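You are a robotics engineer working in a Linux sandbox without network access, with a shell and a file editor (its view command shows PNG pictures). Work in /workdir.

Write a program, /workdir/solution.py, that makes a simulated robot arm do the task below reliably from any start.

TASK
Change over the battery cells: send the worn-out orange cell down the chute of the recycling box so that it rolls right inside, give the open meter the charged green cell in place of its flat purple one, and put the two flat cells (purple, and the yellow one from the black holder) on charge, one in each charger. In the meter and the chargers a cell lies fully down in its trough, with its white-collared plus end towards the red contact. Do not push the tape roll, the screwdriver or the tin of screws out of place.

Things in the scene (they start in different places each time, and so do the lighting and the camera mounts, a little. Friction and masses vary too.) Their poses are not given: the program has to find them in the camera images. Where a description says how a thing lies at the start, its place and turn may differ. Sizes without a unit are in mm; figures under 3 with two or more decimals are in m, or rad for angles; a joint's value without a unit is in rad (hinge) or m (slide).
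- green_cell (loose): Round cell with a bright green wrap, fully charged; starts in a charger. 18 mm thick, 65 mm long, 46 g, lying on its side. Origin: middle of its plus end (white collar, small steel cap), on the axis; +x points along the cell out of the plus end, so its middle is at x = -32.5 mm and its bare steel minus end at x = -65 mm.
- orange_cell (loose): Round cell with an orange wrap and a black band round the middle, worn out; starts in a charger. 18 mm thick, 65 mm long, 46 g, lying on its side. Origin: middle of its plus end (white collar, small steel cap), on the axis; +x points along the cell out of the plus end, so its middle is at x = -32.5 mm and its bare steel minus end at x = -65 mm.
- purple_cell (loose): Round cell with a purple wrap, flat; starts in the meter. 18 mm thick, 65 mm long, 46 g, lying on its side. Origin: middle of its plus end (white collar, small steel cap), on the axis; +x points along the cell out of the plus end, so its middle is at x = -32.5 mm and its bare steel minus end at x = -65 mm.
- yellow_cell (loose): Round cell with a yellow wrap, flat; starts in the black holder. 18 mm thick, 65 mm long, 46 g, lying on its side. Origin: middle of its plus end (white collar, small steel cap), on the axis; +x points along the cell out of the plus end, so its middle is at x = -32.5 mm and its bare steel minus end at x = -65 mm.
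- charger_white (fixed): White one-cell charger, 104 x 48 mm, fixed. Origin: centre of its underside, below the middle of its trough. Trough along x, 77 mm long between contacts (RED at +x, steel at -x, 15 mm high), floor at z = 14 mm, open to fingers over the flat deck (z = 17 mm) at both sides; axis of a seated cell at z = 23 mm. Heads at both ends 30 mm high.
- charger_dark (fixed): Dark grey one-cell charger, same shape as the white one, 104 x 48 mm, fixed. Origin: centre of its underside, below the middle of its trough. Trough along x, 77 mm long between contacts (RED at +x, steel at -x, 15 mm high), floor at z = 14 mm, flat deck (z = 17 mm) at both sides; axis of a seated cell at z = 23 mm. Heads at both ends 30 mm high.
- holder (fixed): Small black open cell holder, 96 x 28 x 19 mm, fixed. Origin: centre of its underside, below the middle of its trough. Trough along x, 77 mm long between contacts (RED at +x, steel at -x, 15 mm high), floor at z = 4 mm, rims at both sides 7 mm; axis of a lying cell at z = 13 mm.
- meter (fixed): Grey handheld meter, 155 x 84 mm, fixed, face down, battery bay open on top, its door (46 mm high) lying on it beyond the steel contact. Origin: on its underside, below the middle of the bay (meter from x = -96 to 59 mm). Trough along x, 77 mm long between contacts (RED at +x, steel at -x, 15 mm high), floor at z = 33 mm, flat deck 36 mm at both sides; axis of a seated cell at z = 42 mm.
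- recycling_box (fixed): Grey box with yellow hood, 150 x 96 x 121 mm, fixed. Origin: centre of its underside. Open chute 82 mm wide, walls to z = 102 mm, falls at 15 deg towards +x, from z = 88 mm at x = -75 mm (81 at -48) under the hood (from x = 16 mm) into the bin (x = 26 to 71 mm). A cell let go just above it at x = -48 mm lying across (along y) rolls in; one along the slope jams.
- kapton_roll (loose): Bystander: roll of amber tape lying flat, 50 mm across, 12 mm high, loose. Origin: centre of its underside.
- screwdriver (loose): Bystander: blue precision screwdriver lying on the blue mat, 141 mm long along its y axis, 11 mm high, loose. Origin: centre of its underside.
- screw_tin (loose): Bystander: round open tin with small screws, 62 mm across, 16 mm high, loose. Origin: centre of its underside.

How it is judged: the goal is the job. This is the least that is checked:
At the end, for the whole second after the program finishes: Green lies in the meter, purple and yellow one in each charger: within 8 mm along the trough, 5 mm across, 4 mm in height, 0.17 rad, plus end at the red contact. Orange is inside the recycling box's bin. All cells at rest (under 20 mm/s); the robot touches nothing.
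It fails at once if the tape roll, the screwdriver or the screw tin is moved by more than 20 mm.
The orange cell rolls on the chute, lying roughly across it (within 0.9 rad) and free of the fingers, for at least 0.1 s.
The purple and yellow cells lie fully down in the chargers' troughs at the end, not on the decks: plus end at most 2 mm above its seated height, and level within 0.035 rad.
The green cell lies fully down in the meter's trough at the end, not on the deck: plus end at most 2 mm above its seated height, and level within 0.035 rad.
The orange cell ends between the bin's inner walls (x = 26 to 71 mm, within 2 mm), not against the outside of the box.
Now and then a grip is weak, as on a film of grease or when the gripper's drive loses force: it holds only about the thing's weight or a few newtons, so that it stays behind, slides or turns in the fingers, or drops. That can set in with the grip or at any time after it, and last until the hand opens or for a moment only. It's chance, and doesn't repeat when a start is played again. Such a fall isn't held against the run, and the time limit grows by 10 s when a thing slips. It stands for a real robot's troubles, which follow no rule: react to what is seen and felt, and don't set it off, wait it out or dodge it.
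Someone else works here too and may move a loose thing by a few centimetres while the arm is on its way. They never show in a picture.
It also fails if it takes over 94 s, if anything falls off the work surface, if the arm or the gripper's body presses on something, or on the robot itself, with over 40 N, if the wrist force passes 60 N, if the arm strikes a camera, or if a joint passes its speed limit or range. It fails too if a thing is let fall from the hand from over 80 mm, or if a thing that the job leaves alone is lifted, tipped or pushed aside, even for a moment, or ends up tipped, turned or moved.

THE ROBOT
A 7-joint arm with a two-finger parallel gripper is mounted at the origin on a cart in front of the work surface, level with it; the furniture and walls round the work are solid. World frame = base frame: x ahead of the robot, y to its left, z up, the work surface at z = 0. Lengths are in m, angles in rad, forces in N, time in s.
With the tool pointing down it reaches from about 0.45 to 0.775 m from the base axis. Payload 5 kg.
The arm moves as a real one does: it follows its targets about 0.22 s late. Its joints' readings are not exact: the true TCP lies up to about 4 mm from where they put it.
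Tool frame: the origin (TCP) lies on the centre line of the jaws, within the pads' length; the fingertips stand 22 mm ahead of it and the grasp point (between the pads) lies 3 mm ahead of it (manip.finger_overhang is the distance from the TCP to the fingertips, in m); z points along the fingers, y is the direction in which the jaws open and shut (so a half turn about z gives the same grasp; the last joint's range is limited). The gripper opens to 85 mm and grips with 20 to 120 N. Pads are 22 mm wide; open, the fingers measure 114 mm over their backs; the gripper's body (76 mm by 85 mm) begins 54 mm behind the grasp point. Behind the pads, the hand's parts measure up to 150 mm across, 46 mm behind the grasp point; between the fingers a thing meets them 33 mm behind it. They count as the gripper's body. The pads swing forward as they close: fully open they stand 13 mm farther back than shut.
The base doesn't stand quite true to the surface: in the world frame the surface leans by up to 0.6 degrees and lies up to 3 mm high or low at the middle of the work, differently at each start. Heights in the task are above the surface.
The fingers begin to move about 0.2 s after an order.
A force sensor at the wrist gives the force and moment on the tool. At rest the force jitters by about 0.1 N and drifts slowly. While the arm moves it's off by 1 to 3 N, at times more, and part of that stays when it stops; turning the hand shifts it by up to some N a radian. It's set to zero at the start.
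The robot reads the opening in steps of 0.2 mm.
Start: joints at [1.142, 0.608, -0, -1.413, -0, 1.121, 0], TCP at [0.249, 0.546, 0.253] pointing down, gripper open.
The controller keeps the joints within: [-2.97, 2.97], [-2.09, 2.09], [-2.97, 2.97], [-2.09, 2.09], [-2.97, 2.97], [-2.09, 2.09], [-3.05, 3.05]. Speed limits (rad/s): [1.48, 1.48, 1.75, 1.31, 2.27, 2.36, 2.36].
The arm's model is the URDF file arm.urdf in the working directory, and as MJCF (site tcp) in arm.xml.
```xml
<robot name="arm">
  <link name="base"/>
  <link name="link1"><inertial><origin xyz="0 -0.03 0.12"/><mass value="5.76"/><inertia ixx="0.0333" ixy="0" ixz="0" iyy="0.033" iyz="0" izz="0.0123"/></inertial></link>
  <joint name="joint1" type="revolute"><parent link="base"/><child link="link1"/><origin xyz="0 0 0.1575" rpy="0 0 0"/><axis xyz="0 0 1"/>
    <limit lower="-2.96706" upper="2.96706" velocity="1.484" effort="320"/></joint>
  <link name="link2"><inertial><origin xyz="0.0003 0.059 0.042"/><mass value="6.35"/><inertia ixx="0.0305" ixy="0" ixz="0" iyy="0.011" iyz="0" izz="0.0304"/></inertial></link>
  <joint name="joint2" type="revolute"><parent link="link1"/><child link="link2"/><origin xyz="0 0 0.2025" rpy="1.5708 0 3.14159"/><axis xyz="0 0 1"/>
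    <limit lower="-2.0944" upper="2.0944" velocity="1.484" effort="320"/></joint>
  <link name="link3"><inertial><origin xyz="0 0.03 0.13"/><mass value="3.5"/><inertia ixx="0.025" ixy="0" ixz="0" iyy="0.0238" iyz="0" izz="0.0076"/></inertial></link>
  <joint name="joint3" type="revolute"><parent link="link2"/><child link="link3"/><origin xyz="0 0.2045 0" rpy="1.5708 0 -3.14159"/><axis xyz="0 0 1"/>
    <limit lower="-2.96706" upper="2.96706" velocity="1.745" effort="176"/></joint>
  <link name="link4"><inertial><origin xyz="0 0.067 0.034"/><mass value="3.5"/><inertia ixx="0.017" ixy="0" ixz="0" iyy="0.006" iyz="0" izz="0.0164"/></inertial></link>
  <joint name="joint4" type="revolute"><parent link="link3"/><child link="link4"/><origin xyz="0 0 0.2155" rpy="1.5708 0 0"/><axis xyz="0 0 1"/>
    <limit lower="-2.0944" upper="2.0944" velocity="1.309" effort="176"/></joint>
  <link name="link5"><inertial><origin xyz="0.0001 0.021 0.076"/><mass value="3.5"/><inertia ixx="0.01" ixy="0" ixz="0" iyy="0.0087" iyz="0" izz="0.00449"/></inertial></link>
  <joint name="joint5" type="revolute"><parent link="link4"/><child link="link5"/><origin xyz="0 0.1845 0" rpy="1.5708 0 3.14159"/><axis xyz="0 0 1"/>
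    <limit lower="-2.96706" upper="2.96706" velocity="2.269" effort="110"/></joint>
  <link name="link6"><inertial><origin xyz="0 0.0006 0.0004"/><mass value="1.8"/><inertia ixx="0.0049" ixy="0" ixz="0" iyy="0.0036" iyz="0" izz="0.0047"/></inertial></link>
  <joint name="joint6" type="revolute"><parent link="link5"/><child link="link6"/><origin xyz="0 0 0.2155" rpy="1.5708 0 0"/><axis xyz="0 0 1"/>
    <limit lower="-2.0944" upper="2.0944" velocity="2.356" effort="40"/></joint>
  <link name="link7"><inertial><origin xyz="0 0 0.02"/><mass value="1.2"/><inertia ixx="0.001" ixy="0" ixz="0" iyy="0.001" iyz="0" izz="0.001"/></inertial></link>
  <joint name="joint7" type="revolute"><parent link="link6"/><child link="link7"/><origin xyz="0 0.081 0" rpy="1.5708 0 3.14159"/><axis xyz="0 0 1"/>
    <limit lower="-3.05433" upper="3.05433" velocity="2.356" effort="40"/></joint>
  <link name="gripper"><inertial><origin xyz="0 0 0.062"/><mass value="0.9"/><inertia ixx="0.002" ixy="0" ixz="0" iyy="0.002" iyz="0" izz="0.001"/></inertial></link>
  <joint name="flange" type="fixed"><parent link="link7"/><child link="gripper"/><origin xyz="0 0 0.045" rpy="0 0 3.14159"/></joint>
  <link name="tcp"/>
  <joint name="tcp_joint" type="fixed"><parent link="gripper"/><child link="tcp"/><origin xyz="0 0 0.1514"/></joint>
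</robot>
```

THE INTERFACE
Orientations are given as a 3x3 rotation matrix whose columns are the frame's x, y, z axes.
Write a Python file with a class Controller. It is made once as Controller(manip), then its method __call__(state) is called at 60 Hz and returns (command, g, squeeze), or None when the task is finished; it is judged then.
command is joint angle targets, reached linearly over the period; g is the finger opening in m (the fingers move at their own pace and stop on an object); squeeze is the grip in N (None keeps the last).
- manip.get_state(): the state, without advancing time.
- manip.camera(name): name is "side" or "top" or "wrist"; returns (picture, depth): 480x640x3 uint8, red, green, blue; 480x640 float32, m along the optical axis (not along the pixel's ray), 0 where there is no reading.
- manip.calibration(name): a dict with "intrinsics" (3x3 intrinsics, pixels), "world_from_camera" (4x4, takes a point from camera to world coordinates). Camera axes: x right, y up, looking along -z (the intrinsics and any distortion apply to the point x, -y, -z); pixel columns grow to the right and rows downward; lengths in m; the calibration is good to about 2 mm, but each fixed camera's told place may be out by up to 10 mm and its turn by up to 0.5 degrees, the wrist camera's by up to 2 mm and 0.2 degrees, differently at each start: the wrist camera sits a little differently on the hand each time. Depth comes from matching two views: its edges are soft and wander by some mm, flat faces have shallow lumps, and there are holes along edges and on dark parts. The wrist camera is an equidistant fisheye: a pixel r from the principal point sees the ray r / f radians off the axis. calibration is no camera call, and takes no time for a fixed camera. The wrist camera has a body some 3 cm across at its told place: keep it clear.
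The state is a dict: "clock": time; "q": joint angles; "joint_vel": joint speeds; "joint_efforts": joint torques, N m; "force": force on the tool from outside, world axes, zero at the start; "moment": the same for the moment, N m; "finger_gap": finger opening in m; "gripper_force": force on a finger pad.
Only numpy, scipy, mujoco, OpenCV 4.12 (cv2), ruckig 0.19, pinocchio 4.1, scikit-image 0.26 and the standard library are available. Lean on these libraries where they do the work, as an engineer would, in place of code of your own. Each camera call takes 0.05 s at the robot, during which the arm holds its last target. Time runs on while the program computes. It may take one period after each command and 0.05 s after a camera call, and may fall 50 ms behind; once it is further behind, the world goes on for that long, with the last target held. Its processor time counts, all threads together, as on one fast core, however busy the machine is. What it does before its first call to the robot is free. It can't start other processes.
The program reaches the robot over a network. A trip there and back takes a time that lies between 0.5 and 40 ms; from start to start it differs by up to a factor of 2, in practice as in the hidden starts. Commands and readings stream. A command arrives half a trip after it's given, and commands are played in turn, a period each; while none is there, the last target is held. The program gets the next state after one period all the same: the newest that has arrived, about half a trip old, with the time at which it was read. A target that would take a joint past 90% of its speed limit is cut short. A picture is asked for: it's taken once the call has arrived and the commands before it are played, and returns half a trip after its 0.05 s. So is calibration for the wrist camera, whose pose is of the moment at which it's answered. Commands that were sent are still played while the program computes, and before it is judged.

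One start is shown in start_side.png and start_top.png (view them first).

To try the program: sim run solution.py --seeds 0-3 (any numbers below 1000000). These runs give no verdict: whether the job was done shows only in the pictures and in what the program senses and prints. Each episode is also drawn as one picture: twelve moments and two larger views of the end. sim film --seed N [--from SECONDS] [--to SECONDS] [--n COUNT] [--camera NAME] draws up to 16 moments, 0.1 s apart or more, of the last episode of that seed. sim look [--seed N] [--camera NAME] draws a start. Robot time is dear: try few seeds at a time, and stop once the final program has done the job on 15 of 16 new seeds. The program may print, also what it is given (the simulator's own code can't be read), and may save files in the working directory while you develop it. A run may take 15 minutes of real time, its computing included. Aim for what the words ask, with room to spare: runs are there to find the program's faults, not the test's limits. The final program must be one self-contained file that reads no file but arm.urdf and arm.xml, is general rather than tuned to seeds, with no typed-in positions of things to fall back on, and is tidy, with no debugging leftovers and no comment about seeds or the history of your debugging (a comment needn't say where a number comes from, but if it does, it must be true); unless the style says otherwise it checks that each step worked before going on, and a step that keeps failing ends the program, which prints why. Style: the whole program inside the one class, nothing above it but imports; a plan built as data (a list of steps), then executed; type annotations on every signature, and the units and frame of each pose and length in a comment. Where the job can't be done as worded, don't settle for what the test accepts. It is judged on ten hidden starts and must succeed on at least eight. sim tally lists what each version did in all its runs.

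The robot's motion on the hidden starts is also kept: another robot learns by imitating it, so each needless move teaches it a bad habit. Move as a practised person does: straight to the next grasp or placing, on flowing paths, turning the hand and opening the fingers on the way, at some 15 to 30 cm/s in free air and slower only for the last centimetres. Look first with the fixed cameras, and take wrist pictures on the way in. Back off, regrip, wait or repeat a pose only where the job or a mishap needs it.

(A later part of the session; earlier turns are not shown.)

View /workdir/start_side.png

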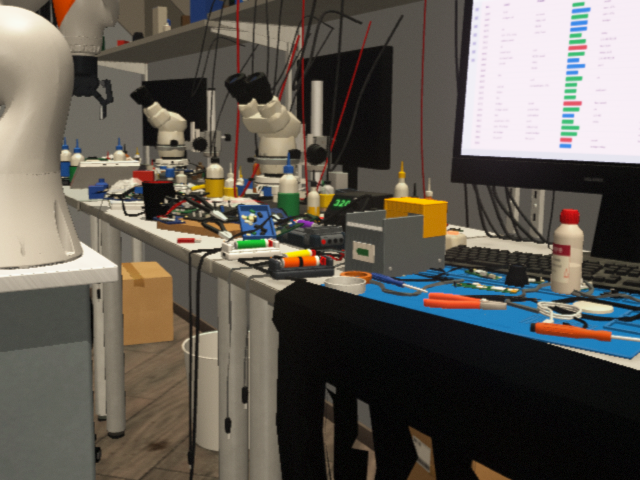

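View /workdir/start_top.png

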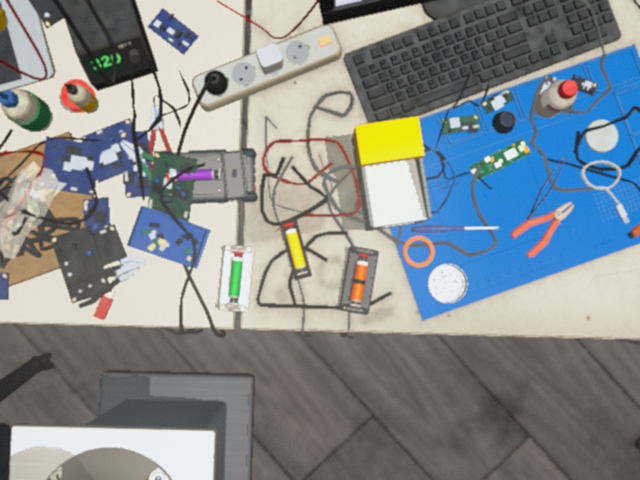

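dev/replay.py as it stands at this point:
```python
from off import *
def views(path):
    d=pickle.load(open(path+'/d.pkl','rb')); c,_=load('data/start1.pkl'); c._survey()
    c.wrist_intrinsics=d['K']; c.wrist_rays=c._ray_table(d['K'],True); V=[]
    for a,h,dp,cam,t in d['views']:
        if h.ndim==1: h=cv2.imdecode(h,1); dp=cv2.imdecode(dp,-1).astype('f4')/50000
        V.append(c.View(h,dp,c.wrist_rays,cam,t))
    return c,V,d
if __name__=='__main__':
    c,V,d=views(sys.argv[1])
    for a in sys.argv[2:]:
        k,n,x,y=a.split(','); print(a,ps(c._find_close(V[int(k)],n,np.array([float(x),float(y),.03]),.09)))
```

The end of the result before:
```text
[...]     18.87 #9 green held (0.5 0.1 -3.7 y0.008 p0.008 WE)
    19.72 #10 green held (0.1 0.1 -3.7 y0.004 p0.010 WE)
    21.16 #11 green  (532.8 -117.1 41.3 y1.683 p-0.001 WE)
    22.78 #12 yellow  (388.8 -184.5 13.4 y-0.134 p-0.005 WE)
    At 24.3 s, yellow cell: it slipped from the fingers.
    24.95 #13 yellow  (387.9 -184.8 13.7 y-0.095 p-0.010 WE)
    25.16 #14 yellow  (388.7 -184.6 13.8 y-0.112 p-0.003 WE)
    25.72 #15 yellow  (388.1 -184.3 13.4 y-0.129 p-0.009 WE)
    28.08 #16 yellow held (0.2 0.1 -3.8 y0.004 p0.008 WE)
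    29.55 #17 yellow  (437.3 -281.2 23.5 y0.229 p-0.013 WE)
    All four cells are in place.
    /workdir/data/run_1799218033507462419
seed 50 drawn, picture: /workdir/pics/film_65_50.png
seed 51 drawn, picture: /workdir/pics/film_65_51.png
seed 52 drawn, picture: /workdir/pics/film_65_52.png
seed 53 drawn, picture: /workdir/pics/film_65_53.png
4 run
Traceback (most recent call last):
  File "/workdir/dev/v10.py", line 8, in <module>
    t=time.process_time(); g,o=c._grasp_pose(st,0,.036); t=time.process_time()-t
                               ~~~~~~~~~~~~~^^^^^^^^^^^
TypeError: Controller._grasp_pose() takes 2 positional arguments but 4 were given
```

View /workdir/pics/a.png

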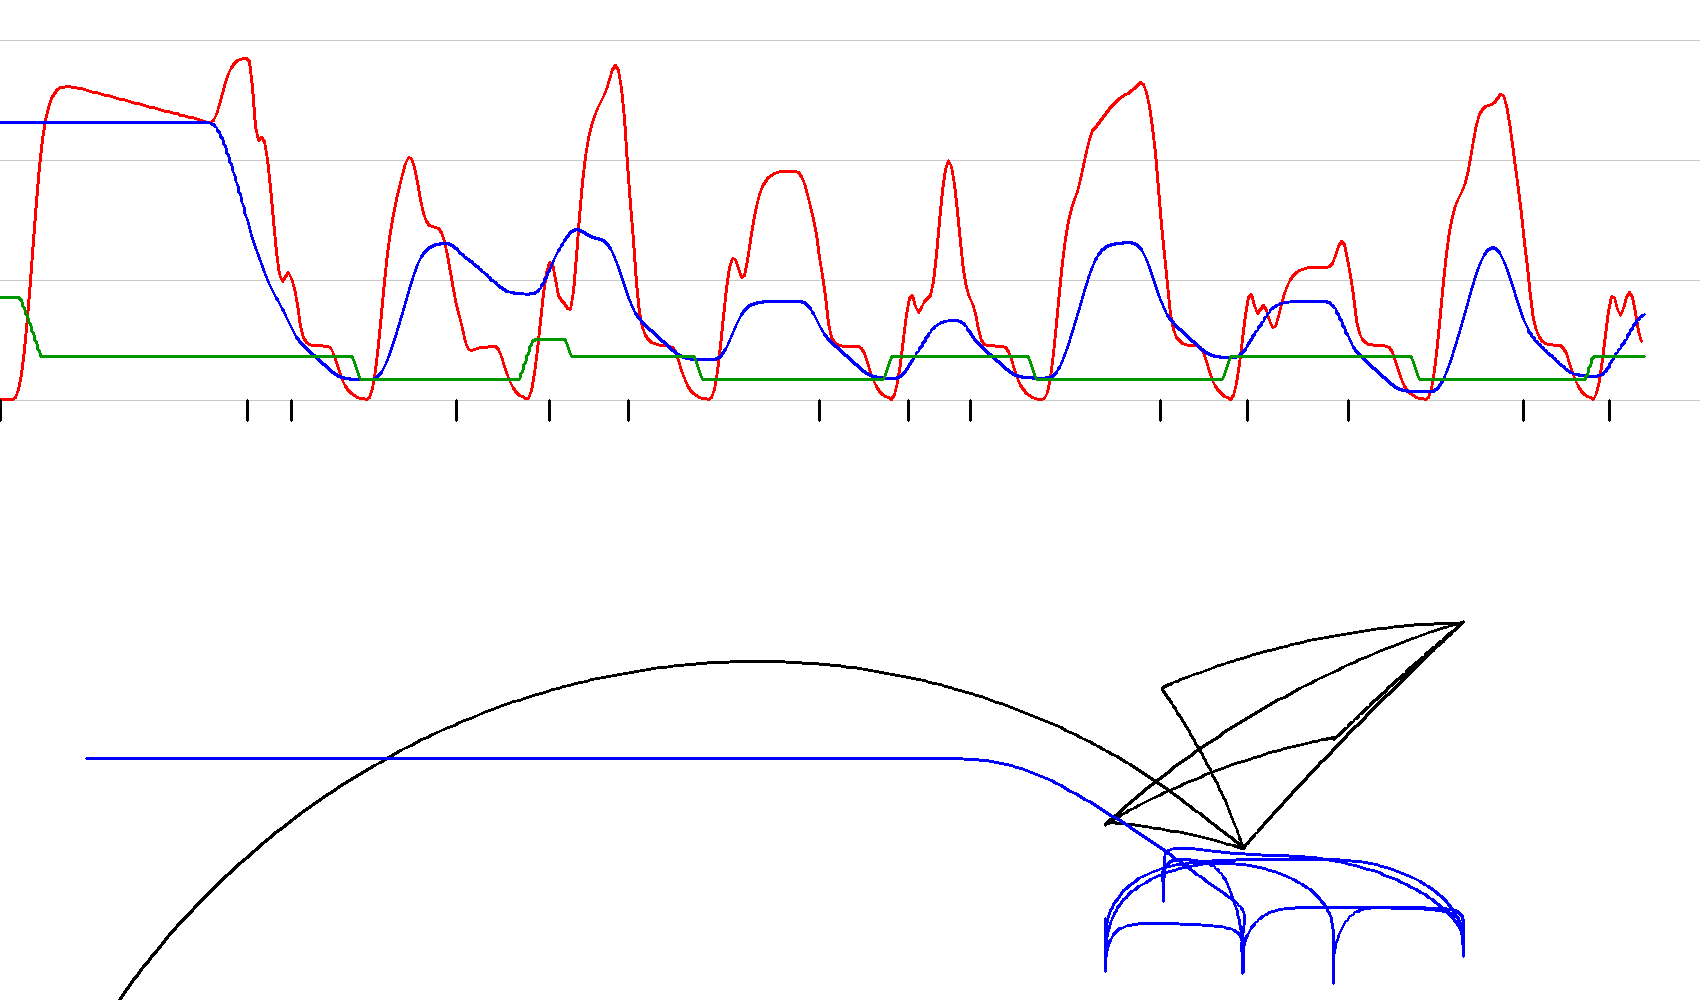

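```bash
cd /workdir; mv data/run_1799218033507462419 data/r53; cat > dev/v13.py <<'E'
from replay import *
c,V,d=views('data/r53'); v=V[8]; e=c.Pose(np.array([.436,-.281,.023]),np.array([1.,0,0]))
for px,p in c._blobs(v,'green',(-.005,.115),e.centre,.09):
    viv=v.hsv[px][:,1]>c._vivid(v,px); print(len(p),viv.sum(),c._spread(p[:,:2]),c._spread(p[viv,:2]),ps(c._fit_cell(v,c._mask(v,'green'),px,e.axis,False)))
im=cv2.cvtColor(v.hsv,cv2.COLOR_HSV2BGR); m=cv2.cvtColor(c._mask(v,'green'),cv2.COLOR_GRAY2BGR); s=cv2.cvtColor(v.hsv[...,1],cv2.COLOR_GRAY2BGR)
cv2.imwrite('pics/a.png',cv2.resize(np.hstack([a[170:390,240:380] for a in(im,m,s)]),None,fx=3,fy=3))
E
python dev/v13.py
```

View /workdir/pics/a.png

```bash
cd /workdir; cat -n solution.py | sed -n 1,520p
```

```bash
cd /workdir; cat -n solution.py | sed -n '520,$p' | cut -c5-
```

```text
2164 1842 (array([-0.9801, -0.1984]), np.float64(0.06026567413226361), np.float64(0.0144542491311027)) (array([-0.9809, -0.1944]), np.float64(0.06311747845129172), np.float64(0.013850876924383899)) (436.0 -281.3 23.1 y0.223 p-0.010 -E)
```

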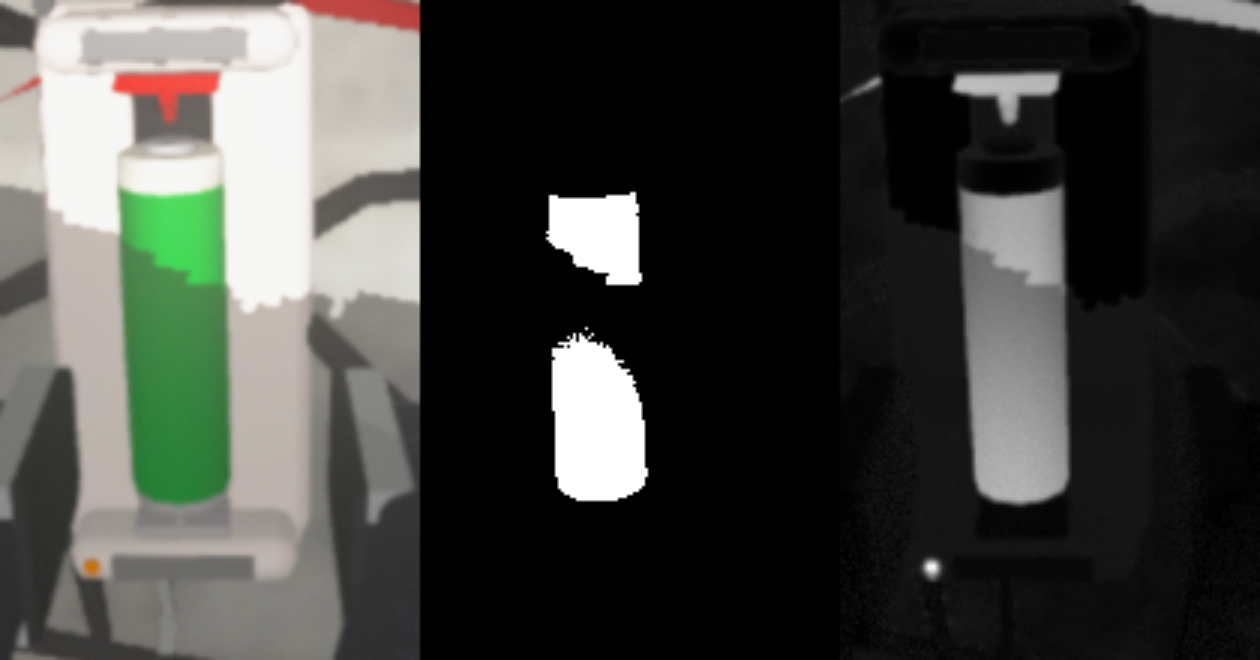

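```text
     1	from __future__ import annotations
     2	
     3	from collections.abc import Generator
     4	from contextlib import suppress
     5	from typing import Any, NamedTuple
     6	
     7	import cv2
     8	import mujoco
     9	import numpy as np
    10	from ruckig import InputParameter, Result, Ruckig, RuckigError, Synchronization, Trajectory
    11	from scipy.optimize import least_squares
    12	from scipy.spatial.transform import Rotation
    13	
    14	
    15	class Controller:
    16	    """Changes over four battery cells between two chargers, a meter and a recycling box.
    17	
    18	    The top camera gives the layout; the wrist camera refines each grasp and placing on the way
    19	    in and checks the result on the way out. Motions are generators that yield once a period.
    20	
    21	    Lengths are in m, angles in rad, times in s and forces in N. Points and directions are in
    22	    the world frame unless a comment says otherwise. The tool frame has its origin at the tips
    23	    of the shut fingers, z along the fingers and x towards the wrist camera. A hand pose is
    24	    (radius, azimuth, twist, roll, height): radius, azimuth and height are that origin's
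    25	    cylindrical world coordinates, twist is the azimuth less the heading of tool x, and roll
    26	    leans the hand about tool x, away from pointing straight down.
    27	    """
    28	
    29	    class Step(NamedTuple):
    30	        cell: str
    31	        source: str
    32	        target: str
    33	
    34	    class Pose(NamedTuple):
    35	        """A cell, or the place for one."""
    36	        centre: np.ndarray      # m, middle of the cell; world frame, or tool frame when held
    37	        axis: np.ndarray        # unit vector towards the plus end, same frame
    38	        whole: bool = True      # seen over its whole length
    39	        ended: bool = True      # an end was seen, which fixes the place along the axis
    40	
    41	    class Grip(NamedTuple):
    42	        along: float = 0.0      # m from the cell's middle towards its plus end
    43	        aside: float = 0.0      # m, level and to the left of that direction
    44	        endwise: bool = False   # fingers on the cell's two ends, not on its sides
    45	        tight: bool = False     # open no wider than necessary
    46	        wary: bool = False      # something may be under the fingers
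    47	
    48	    class View(NamedTuple):
    49	        hsv: np.ndarray
    50	        depth: np.ndarray       # m along the optical axis, 0 where unknown
    51	        rays: np.ndarray        # per pixel, camera frame, scaled to a depth of 1
    52	        camera: np.ndarray      # 4x4 world from camera, m
    53	        tool: np.ndarray        # 4x4 world from tool at the moment of the picture, m
    54	
    55	    class Mishap(Exception):
    56	        """A step went wrong and may be tried again."""
    57	
    58	    class Failure(Exception):
    59	        """The job cannot go on."""
    60	
    61	    # Each target is emptied by the step before it. Chargers are named after their first cell.
    62	    PLAN = [
    63	        Step("orange", "orange's charger", "chute"),
    64	        Step("purple", "meter", "orange's charger"),
    65	        Step("green", "green's charger", "meter"),
    66	        Step("yellow", "holder", "green's charger"),
    67	    ]
    68	    ATTEMPTS = 6
    69	
    70	    # OpenCV HSV bounds; the hue of red runs on past 180.
    71	    COLOURS = {
    72	        "orange": ((7, 150, 90), (17, 255, 255)),
    73	        "yellow": ((20, 140, 100), (35, 255, 255)),
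    74	        "green": ((58, 135, 80), (76, 255, 255)),
    75	        "purple": ((128, 100, 70), (148, 255, 255)),
    76	        "red": ((173, 130, 80), (185, 255, 255)),
    77	        "hood": ((16, 130, 120), (35, 255, 255)),
    78	    }
    79	
    80	    # Cells and troughs, m. Places along the axis count from the middle towards the plus end.
    81	    RADIUS = 0.009
    82	    MASK_RADIUS = 0.008             # as it looks by colour, which fades at the edge
    83	    HALF_LENGTH = 0.0325
    84	    WRAP = (-0.030, 0.0265)         # the coloured part; the white collar follows it
    85	    CONTACT_ALONG = 0.0408          # middle of the red contact's top face
    86	    CONTACT_ABOVE = 0.006           # that face, over the axis of a seated cell
    87	    SEAT_HEIGHT = {"orange's charger": 0.023, "green's charger": 0.023,
    88	                   "meter": 0.042, "holder": 0.013}     # axis over the work surface
    89	
    90	    # Recycling box, m, in its own frame.
    91	    HOOD_CENTRE_X, HOOD_TOP, HOOD_SIZE = 0.0455, 0.121, (0.059, 0.096)
    92	    WALL_Y, WALL_TOP = 0.0445, 0.102
    93	    RELEASE_X, RELEASE_FLOOR, SLOPE = -0.048, 0.081, np.radians(15.0)
    94	    HOOD_X, BOX_HALF = 0.016, (0.075, 0.048)
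    95	
    96	    # Hand.
    97	    SQUEEZE = 25.0                  # N
    98	    OPENINGS = {False: (0.036, 0.024), True: (0.076, 0.071)}    # m, by `endwise`: easy, tight
    99	    CHUTE_OPENING = 0.050           # m, so that the cell can roll off under the finger
   100	    SWING_BACK = 0.005              # m, how far the tips stand back when a cell's length apart
   101	    BITE = 0.0035                   # m, fingertips below a cell's axis
   102	    DECK = 0.006                    # m, the decks below a seated cell's axis
   103	    PAD = 0.0065                    # m, thickness of a fingertip
   104	    PAD_CORNER = (0.0104, -0.0182)  # m, tool x and z of an open pad's corner in the depth picture
   105	    # Half width of the finger linkage, m: (height over the tips, when shut, gain per m of opening).
   106	    LINKAGE = [(0.0, 0.007, 0.5), (0.012, 0.013, 0.5), (0.036, 0.013, 0.5), (0.045, 0.031, 0.45),
   107	               (0.065, 0.046, 0.33), (0.085, 0.059, 0.13), (0.105, 0.063, 0.08)]
   108	    # Undersides of a held cell, the gripper's body and the camera, m: tool x range, half width,
   109	    # height over the tips.
   110	    UNDERSIDES = [(-0.033, 0.033, 0.009, -0.006), (-0.038, 0.038, 0.043, 0.072),
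   111	                  (0.055, 0.088, 0.024, 0.125)]
   112	    ROLLS = sorted(np.linspace(-0.3, 0.3, 31).round(2), key=abs)    # rad, least first
   113	
   114	    # Motion.
   115	    PERIOD = 1.0 / 60.0             # s
   116	    SPEED, CLIMB = 0.27, 0.18                   # m/s: across, up and down
   117	    CREEP, FEEL = 0.045, 0.015                  # m/s: the last centimetres, and where it may touch
   118	    TWIST_SPEED, ROLL_SPEED = 1.5, 0.3          # rad/s
   119	    TWIST_RANGE = 3.0               # rad
   120	    REACH = (0.34, 0.78)            # m, radii at which the hand can work
   121	    UPRIGHT_RADIUS = 0.422          # m; nearer to the base the hand has to lean
   122	    HOVER = 0.025                   # m over a grasp or placing, where the last picture is taken
   123	    LOOKOUT = 0.22                  # m, height from which a lost cell is looked for
   124	    MARGIN = 0.018                  # m kept over everything on the way
   125	    BUMP = 8.0                      # N of unexpected upward force that ends a descent
   126	    PICTURE_AGE = 0.053             # s from a picture to the first state that follows it
   127	    MAP_STEP, MAP_CORNER, MAP_SIZE = 0.004, -1.0, 500   # height map: m, m (world x and y), cells
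   128	
   129	    def __init__(self, manip: Any) -> None:
   130	        self.manip = manip
   131	        self.model = mujoco.MjModel.from_xml_path("arm.xml")
   132	        self.data = mujoco.MjData(self.model)
   133	        links = np.linalg.norm(self.model.body_pos[1:], axis=1)
   134	        # m: shoulder height, then the lengths of upper arm, forearm and wrist to fingertips
   135	        self.shoulder, self.upper_arm, self.forearm, self.hand = links.reshape(4, 2).sum(axis=1)
   136	        self.hand += self.model.site_pos[0, 2] + manip.finger_overhang
   137	        self.outlines = {opening: self._outline(opening)
   138	                         for openings in self.OPENINGS.values() for opening in openings}
   139	
   140	        self.state = manip.get_state()
   141	        tool = self._tool(self.state["q"])
   142	        self.motion = np.zeros((3, 5))      # commanded hand pose, its speed and acceleration
   143	        self.motion[0] = self._hand_pose(tool[:3, 3], tool[:3, 0])
   144	        self.opening = float(self.state["finger_gap"])      # m, commanded
   145	
   146	        self.cells: dict[str, Controller.Pose] = {}     # where each cell was last seen
   147	        self.seats: dict[str, Controller.Pose] = {}     # where a cell lies in each trough
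   148	        self.measured: set[str] = set()                 # troughs seen by the wrist camera
   149	        self.emptied: set[str] = set()                  # troughs whose first cell was gripped
   150	        self.grip = self.Grip()
   151	        self.bumped: list[Controller.Grip] = []         # grips of this step that met something
   152	        self.held: Controller.Pose | None = None        # the cell in the hand, tool frame
   153	        self.grasp_tool: np.ndarray | None = None       # world from tool (m) of a grasp in a trough
   154	        self.top_seats: dict[str, Controller.Pose] = {}     # the troughs as the top camera saw them
   155	        self.box = np.eye(4)                            # world from recycling box, m
   156	        self.top_shift: np.ndarray | None = None        # m, correction to the top camera's place
   157	        self.program = self._run()
   158	
   159	    def __call__(self, state: dict[str, Any]) -> tuple[np.ndarray, float, float] | None:
   160	        self.state = state
   161	        try:
   162	            next(self.program)
   163	        except StopIteration:
   164	            return None
   165	        return self._joints(self.motion[0]), self.opening, self.SQUEEZE
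   166	
   167	    # ------------------------------------------------------------------ the job
   168	
   169	    def _run(self) -> Generator[None, None, None]:
   170	        try:
   171	            self._survey()
   172	            for step in self.PLAN:
   173	                yield from self._execute(step, lost=False)
   174	            yield from self._move_up(self.HOVER)
   175	            yield from self._settle(0.004)
   176	            for step in self._undone():
   177	                print(f"The {step.cell} cell has left its place.")
   178	                yield from self._execute(step, lost=True)
   179	                yield from self._move_up(self.HOVER)
   180	            print("All four cells are in place.")
   181	        except self.Failure as failure:
   182	            print(f"Stopped: {failure}.")
   183	            self.held = None
   184	            yield from self._move_up(0.0)
   185	
   186	    def _execute(self, step: Step, lost: bool) -> Generator[None, None, None]:
   187	        """Carries one cell to its target, starting over after a mishap."""
   188	        self.bumped = []
   189	        for _ in range(self.ATTEMPTS):
   190	            try:
   191	                if self.held is None:
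   192	                    if lost and not (yield from self._search(step)):
   193	                        return
   194	                    yield from self._pick(step)
   195	                yield from self._place(step)
   196	                return
   197	            except self.Mishap as mishap:
   198	                print(f"At {self.state['clock']:.1f} s, {step.cell} cell: {mishap}.")
   199	                lost = True
   200	        raise self.Failure(f"the {step.cell} cell was not placed in {self.ATTEMPTS} attempts")
   201	
   202	    def _pick(self, step: Step) -> Generator[None, None, None]:
   203	        self.grip = self.Grip()
   204	        if self.top_shift is None or not self.cells[step.cell].whole:
   205	            aim, self.opening = self._grasp_pose(step)
   206	            yield from self._travel(self._above(aim), early=0.45)
   207	            self._sight_ahead(self._wrist_view(), step)
   208	        for _ in range(4):
   209	            aim, self.opening = self._grasp_pose(step)
   210	            yield from self._travel(self._above(aim))
   211	            view = self._wrist_view()
   212	            if not self._sight(view, step):
   213	                raise self.Mishap("it is not where it was")
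   214	            cell = self.cells[step.cell]
   215	            if cell.whole and self.grip == self.Grip() and not self._in_place(cell, step.source):
   216	                self.grip = self._free_grip(view, cell)
   217	            grasp, self.opening = self._grasp_pose(step)
   218	            if self._distance(aim, grasp) < 0.012:
   219	                break
   220	        else:
   221	            raise self.Mishap("it keeps moving")
   222	        yield from self._descend(grasp, self.FEEL if self.grip.wary else self.CREEP)
   223	        yield from self._close()
   224	        self.emptied.add(step.source)
   225	        cell, tool = self.cells[step.cell], self._tool(self.state["q"])
   226	        self.held = self._transform(np.linalg.inv(tool), cell)
   227	        self.grasp_tool = tool if self._in_place(cell, step.source) else None
   228	
   229	    def _close(self) -> Generator[None, None, None]:
   230	        opening, self.opening = self.opening, 0.0
   231	        for _ in range(round(0.8 / self.PERIOD)):
   232	            yield
   233	            if self._empty():
   234	                break
   235	            if self.state["gripper_force"] > 0.6 * self.SQUEEZE and self._slack() < 0.003:
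   236	                return
   237	        yield from self._let_go(opening)
   238	        raise self.Mishap("the fingers got no firm hold")
   239	
   240	    def _slack(self) -> float:
   241	        """By how much (m) the finger gap is wider than the cell; about -0.0015 in a firm grip."""
   242	        return self.state["finger_gap"] - 2.0 * (self.HALF_LENGTH if self.grip.endwise else self.RADIUS)
   243	
   244	    def _empty(self) -> bool:
   245	        return self._slack() < -0.0035
   246	
   247	    def _place(self, step: Step) -> Generator[None, None, None]:
   248	        if not self.held.whole:
   249	            yield from self._travel(self._above(self._release_pose(step.target)[0]), early=0.7)
   250	            self._sight_held(self._wrist_view(), step)
   251	        for _ in range(3):
   252	            aim, _ = self._release_pose(step.target)
   253	            yield from self._travel(self._above(aim))
   254	            view = self._wrist_view()
   255	            self._sight_held(view, step)
   256	            if step.target == "chute":
   257	                self._sight_chute(view)
   258	            else:
   259	                self._sight_contact(view, step.target)
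   260	            release, opening = self._release_pose(step.target)
   261	            if self._distance(aim, release) < 0.012:
   262	                break
   263	        else:
< truncated lines 264-287 >
... has to be carried to its target."""
   288	        radius, azimuth, twist = self.motion[0, :3]
   289	        over_box = self._over_box(self._position(self.motion[0]), 0.03)
   290	        yield from self._move_up(0.02)
   291	        for swing in (None, 0.0, 0.35, -0.35):
   292	            if swing is not None:
   293	                lookout = np.array([radius, azimuth + swing, twist, 0.0, self.LOOKOUT])
   294	                yield from self._travel(lookout, arrival=0.0)
   295	            cell = yield from self._watch(step.cell)
   296	            if cell is not None:
   297	                self.cells[step.cell] = cell
   298	                return not self._in_place(cell, step.target)
   299	            if over_box and step.target == "chute" and swing is not None:
   300	                return False
   301	        raise self.Failure(f"the {step.cell} cell is nowhere to be seen")
   302	
   303	    def _watch(self, name: str) -> Generator[None, None, Pose | None]:
   304	        """The cell's pose once it has stopped rolling, or None if no camera shows it."""
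   305	        last = None
   306	        for _ in range(12):
   307	            cell = self._find_close(self._wrist_view(), name, self.cells[name], 0.6)
   308	            if cell is None or not cell.whole:
   309	                rough = self._find_from_top(self._top_view(), name, (0.0, 0.115))
   310	                if rough is not None and rough.whole:
   311	                    cell = rough._replace(whole=False)
   312	            if cell is None:
   313	                return None
   314	            if last is not None and np.linalg.norm(cell.centre - last.centre) < 0.003:
   315	                break
   316	            last = self.cells[name] = cell
   317	            for _ in range(round(0.15 / self.PERIOD)):
   318	                yield
   319	        return cell
   320	
   321	    def _undone(self) -> list[Step]:
   322	        """The steps whose cell the top camera shows away from its trough."""
   323	        view = self._top_view()
   324	        undone = []
   325	        for step in self.PLAN:
   326	            if step.target == "chute":
   327	                continue
   328	            cell = self._find_from_top(view, step.cell, (0.005, 0.06))
   329	            if (cell is not None and cell.whole
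   330	                    and np.linalg.norm((cell.centre - self.seats[step.target].centre)[:2]) > 0.015):
   331	                self.cells[step.cell] = cell
   332	                undone.append(step)
   333	        return undone
   334	
   335	    def _in_place(self, cell: Pose, target: str) -> bool:
   336	        if target == "chute":
   337	            return self._over_box(cell.centre, 0.0) and self._in_box_frame(cell.centre)[0] > self.HOOD_X
   338	        seat = self.seats[target]
   339	        along, across, up = np.abs((cell.centre - seat.centre) @ self._level_frame(seat.axis))
   340	        if not (cell.whole and seat.whole):
   341	            return along < 0.03 and across < 0.010 and up < 0.0022
   342	        return (along < 0.0075 and across < 0.004 and up < 0.002
   343	                and cell.axis @ seat.axis > np.cos(0.13) and abs(cell.axis[2]) < 0.04)
   344	
   345	    def _in_box_frame(self, points: np.ndarray) -> np.ndarray:
   346	        return (points - self.box[:3, 3]) @ self.box[:3, :3]
   347	
   348	    def _over_box(self, points: np.ndarray, margin: float) -> np.ndarray:
   349	        return (np.abs(self._in_box_frame(points)[..., :2]) - margin < self.BOX_HALF).all(axis=-1)
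   350	
   351	    # ------------------------------------------------------------------ where the hand goes
   352	
   353	    def _seat(self, target: str) -> Pose:
   354	        """Where a cell should lie in a trough, or on the chute before it rolls."""
   355	        if target != "chute":
   356	            return self.seats[target]
   357	        height = self.RELEASE_FLOOR + self.RADIUS / np.cos(self.SLOPE)
   358	        across = self.box[:3, 1]
   359	        # Either way round will do: take the one that leaves the hand turned for the meter.
   360	        return self.Pose((self.box @ (self.RELEASE_X, 0.0, height, 1.0))[:3],
   361	                         np.copysign(1.0, across @ self.seats["meter"].axis) * across)
   362	
   363	    def _grasp_pose(self, step: Step) -> tuple[np.ndarray, float]:
   364	        """Hand pose and opening (m) for the chosen grip.
   365	
   366	        Of the two ways round it takes the one that needs least turning up to the placing.
   367	        """
   368	        cell, seat, grip = self.cells[step.cell], self._seat(step.target), self.grip
   369	        frame, seat_frame = self._level_frame(cell.axis), self._level_frame(seat.axis)
   370	        centre = cell.centre + grip.along * cell.axis + grip.aside * frame[:, 1]
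   371	        if not self.REACH[0] < np.hypot(*centre[:2]) < self.REACH[1]:
   372	            raise self.Failure(f"the {step.cell} cell lies out of reach")
   373	        options = []
   374	        for way in (1.0, -1.0):
   375	            heading = way * frame[:, int(grip.endwise)]
   376	            placing = (1.0 if step.target == "chute" else way) * seat_frame[:, int(grip.endwise)]
   377	            twist, later = self._hand_pose(centre, heading)[2], self._hand_pose(seat.centre, placing)[2]
   378	            cost = abs(twist - self.motion[0, 2]) + abs(later - twist)
   379	            cost += 100.0 * (abs(twist) > self.TWIST_RANGE) + 10.0 * (abs(later) > self.TWIST_RANGE)
   380	            options.append((cost, way, heading))
   381	        heading = min(options)[2]
   382	        roll, opening = self._lean_from_box(centre, heading, grip.tight)
   383	        room = self.DECK if self._in_place(cell, step.source) else self.RADIUS
   384	        bite = np.clip(room - self._dip(roll, opening), 0.002, self.BITE) + grip.endwise * self.SWING_BACK
   385	        fingers = self._tool(self._joints(self._hand_pose(centre, heading, roll)))[:3, 2]
   386	        return self._hand_pose(centre + bite * fingers, heading, roll), opening
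   387	
   388	    def _free_grip(self, view: View, cell: Pose) -> Grip:
   389	        """The grip on a stray cell that leaves the fingers most room."""
   390	        x, y, z = ((self._cloud(view, 2) - cell.centre) @ self._level_frame(cell.axis)).T
   391	        z = z - x * cell.axis[2] + self.BITE       # m over where the fingertips will be
   392	        beside = (np.abs(y) > self.RADIUS + 0.0035) | (np.abs(x) > self.HALF_LENGTH + 0.0045)
   393	        near = beside & (np.hypot(x, y) < 0.06) & (z < 0.03)
   394	        x, y, z = x[near], y[near], z[near]
   395	        grips = [self.Grip(along=along, tight=tight) for tight in (False, True)
   396	                 for along in (0.0, 0.008, -0.008, 0.016, -0.016, 0.022, -0.022)]
   397	        grips += [self.Grip(aside=aside, endwise=True) for aside in (0.0, 0.005, -0.005)]
   398	        options = []
   399	        for grip in grips:
   400	            width, gap = (y - grip.aside, x) if grip.endwise else (x - grip.along, y)
   401	            reach = self._half_width(z, self.OPENINGS[grip.endwise][grip.tight])
   402	            under = (np.abs(width) < 0.0125) & (np.abs(gap) < reach + 0.002)
   403	            intrusion = np.sort(np.append(z[under], np.full(15, -0.001)))[-15]      # bar outliers
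   404	            cost = (intrusion + 0.03 * abs(grip.along + grip.aside)
   405	                    + 0.0002 * grip.tight + 0.0015 * grip.endwise
   406	                    + 0.01 * sum(grip.endwise == other.endwise for other in self.bumped))
   407	            options.append((cost, grip._replace(wary=bool(intrusion > -0.001 or grip != self.Grip()))))
   408	        return min(options)[1]
   409	
   410	    def _release_pose(self, target: str) -> tuple[np.ndarray, float]:
   411	        """Hand pose that puts the held cell's lowest point just over its place, and opening (m)."""
   412	        seat, held, endwise = self._seat(target), self.held, self.grip.endwise
   413	        # With the hand pointing down, tool y is to the right of tool x.
   414	        way = 1.0 if target == "chute" else np.copysign(1.0, held.axis[int(endwise)])
   415	        heading = way * self._level_frame(seat.axis)[:, int(endwise)]
   416	        roll, opening = self._lean_from_box(seat.centre - held.centre[0] * heading, heading, False)
   417	        turn = self._tool(self._joints(self._hand_pose(seat.centre, heading, roll)))[:3, :3]
   418	        tilt = abs((turn @ held.axis)[2])
   419	        sag = self.HALF_LENGTH * tilt + self.RADIUS * (np.sqrt(1.0 - tilt ** 2) - 1.0)
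   420	        drop = 0.004 if target == "chute" else 0.001
   421	        tips = seat.centre + (0.0, 0.0, sag + drop) - turn @ held.centre
   422	        if endwise:     # the fingers have to stay over the contacts and heads, or the chute's walls
   423	            top = self.box[2, 3] + self.WALL_TOP if target == "chute" else seat.centre[2] + 0.007
   424	            lowest = top + self._dip(roll, opening) + 0.001 - self.SWING_BACK
   425	        else:
   426	            lowest = seat.centre[2] + max(drop - self.BITE, self._dip(roll, opening) - self.DECK)
   427	        tips[2] = max(tips[2], lowest)
   428	        if target == "chute":
   429	            opening = max(opening, self.CHUTE_OPENING)
   430	        return self._hand_pose(tips, heading, roll), opening
   431	
   432	    def _lean_from_box(self, centre: np.ndarray, heading: np.ndarray, tight: bool) -> tuple[float, float]:
   433	        """Least roll (rad), and the opening (m), that keep the wide upper hand off the box.
   434	
   435	        A round cell is gripped just as well by a hand that is rolled about its axis.
   436	        """
   437	        openings = self.OPENINGS[self.grip.endwise]
   438	        if self._over_box(centre, 0.0):
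   439	            return 0.0, openings[tight]
   440	        for opening, rolls in ((openings[tight], [0.0]), (openings[1], self.ROLLS)):
   441	            path = np.array([self._hand_pose(centre, heading, roll)[:4] for roll in rolls])
   442	            points = self._hand_points(path, opening) + (0.0, 0.0, centre[2] - self.BITE)
   443	            x, _, z = np.moveaxis(self._in_box_frame(points), -1, 0)
   444	            top = np.where(x > self.HOOD_X - 0.004, self.HOOD_TOP, self.WALL_TOP)
   445	            clear = ~(self._over_box(points, 0.004) & (z < top + 0.002)).any(axis=1)
   446	            if clear.any():
   447	                return rolls[np.argmax(clear)], opening
   448	        raise self.Failure("the cell or its trough is too close to the box for the hand")
   449	
   450	    def _dip(self, roll: float, opening: float) -> float:
   451	        """Height (m) that the tool's origin needs over a surface for the lower finger to clear it."""
   452	        return (opening / 2.0 + self.PAD) * abs(np.sin(roll)) + 0.0007
   453	
   454	    def _above(self, pose: np.ndarray) -> np.ndarray:
   455	        return pose + (0.0, 0.0, 0.0, 0.0, self.HOVER)
   456	
   457	    @staticmethod
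   458	    def _hand_pose(tips: np.ndarray, heading: np.ndarray, roll: float = 0.0) -> np.ndarray:
   459	        """Hand pose with the fingertips at a point (m) and tool x along a direction."""
   460	        azimuth = np.arctan2(tips[1], tips[0])
   461	        twist = (azimuth - np.arctan2(heading[1], heading[0]) + np.pi) % (2.0 * np.pi) - np.pi
   462	        return np.array([np.hypot(tips[0], tips[1]), azimuth, twist, roll, tips[2]])
   463	
   464	    @staticmethod
   465	    def _position(pose: np.ndarray) -> np.ndarray:
   466	        return np.array([pose[0] * np.cos(pose[1]), pose[0] * np.sin(pose[1]), pose[4]])
   467	
   468	    @staticmethod
   469	    def _distance(a: np.ndarray, b: np.ndarray) -> np.ndarray:
   470	        """Level distance (m) between hand poses; turns count by what cell and knuckles sweep."""
   471	        d = a - b
   472	        return np.sqrt(d[..., 0] ** 2 + (b[0] * d[..., 1]) ** 2
   473	                       + (0.035 * (d[..., 1] - d[..., 2])) ** 2 + (0.08 * d[..., 3]) ** 2)
   474	
   475	    @staticmethod
   476	    def _level_frame(heading: np.ndarray) -> np.ndarray:
   477	        """3x3 frame with z up and x over the given direction."""
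   478	        c, s = heading[:2] / np.linalg.norm(heading[:2])
   479	        return np.array([[c, -s, 0.0], [s, c, 0.0], [0.0, 0.0, 1.0]])
   480	
   481	    @staticmethod
   482	    def _transform(frame: np.ndarray, pose: Pose) -> Pose:
   483	        return pose._replace(centre=frame[:3, :3] @ pose.centre + frame[:3, 3],
   484	                             axis=frame[:3, :3] @ pose.axis)
   485	
   486	    # ------------------------------------------------------------------ kinematics and motion
   487	
   488	    def _tool(self, joints: np.ndarray) -> np.ndarray:
   489	        """4x4 world from tool, m."""
   490	        self.data.qpos[:] = joints
   491	        mujoco.mj_kinematics(self.model, self.data)
   492	        tool = np.eye(4)
   493	        tool[:3, :3] = self.data.site_xmat[0].reshape(3, 3)
   494	        tool[:3, 3] = self.data.site_xpos[0] + self.manip.finger_overhang * tool[:3, 2]
   495	        return tool
   496	
   497	    def _joints(self, pose: np.ndarray) -> np.ndarray:
   498	        """Joint angles for a hand pose, with the elbow straight up."""
   499	        radius, azimuth, twist, roll, height = pose
   500	        # `turn` and `wrist` (m) are in the world frame turned by the azimuth.
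   501	        turn = Rotation.from_euler("ZX", (-twist, np.pi + roll))
   502	        cramped = self.UPRIGHT_RADIUS - radius + self.hand * turn.as_matrix()[0, 2]
   503	        turn = Rotation.from_euler("Y", np.arcsin(max(cramped, 0.0) / self.hand)) * turn
   504	        wrist = (radius, 0.0, height - self.shoulder) - self.hand * turn.as_matrix()[:, 2]
   505	        a, b = self.upper_arm, self.forearm
   506	        swing = np.arctan2(wrist[1], wrist[0])
   507	        elbow = np.arccos(min((wrist @ wrist - a ** 2 - b ** 2) / (2.0 * a * b), 0.995))
   508	        shoulder = (np.arctan2(np.hypot(*wrist[:2]), wrist[2])
   509	                    - np.arctan2(b * np.sin(elbow), a + b * np.cos(elbow)))
   510	        forearm = Rotation.from_euler("ZY", (swing, shoulder + elbow))
   511	        q5, q6, q7 = (forearm.inv() * turn * Rotation.from_euler("Z", np.pi)).as_euler("ZYZ")
   512	        q7 = np.clip(twist + (q7 - twist + np.pi) % (2.0 * np.pi) - np.pi, -self.TWIST_RANGE, self.TWIST_RANGE)
   513	        return np.array([azimuth + swing, shoulder, 0.0, -elbow, q5, q6, q7])
   514	
   515	    def _half_width(self, height: np.ndarray, opening: float) -> np.ndarray:
   516	        """Of the fingers and their linkage (m), at a height (m) over the tips and an opening (m)."""
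   517	        levels, shut, gain = np.transpose(self.LINKAGE)
   518	        return np.interp(height, levels, shut + gain * opening)
   519	
   520	    def _outline(self, opening: float) -> np.ndarray:
```

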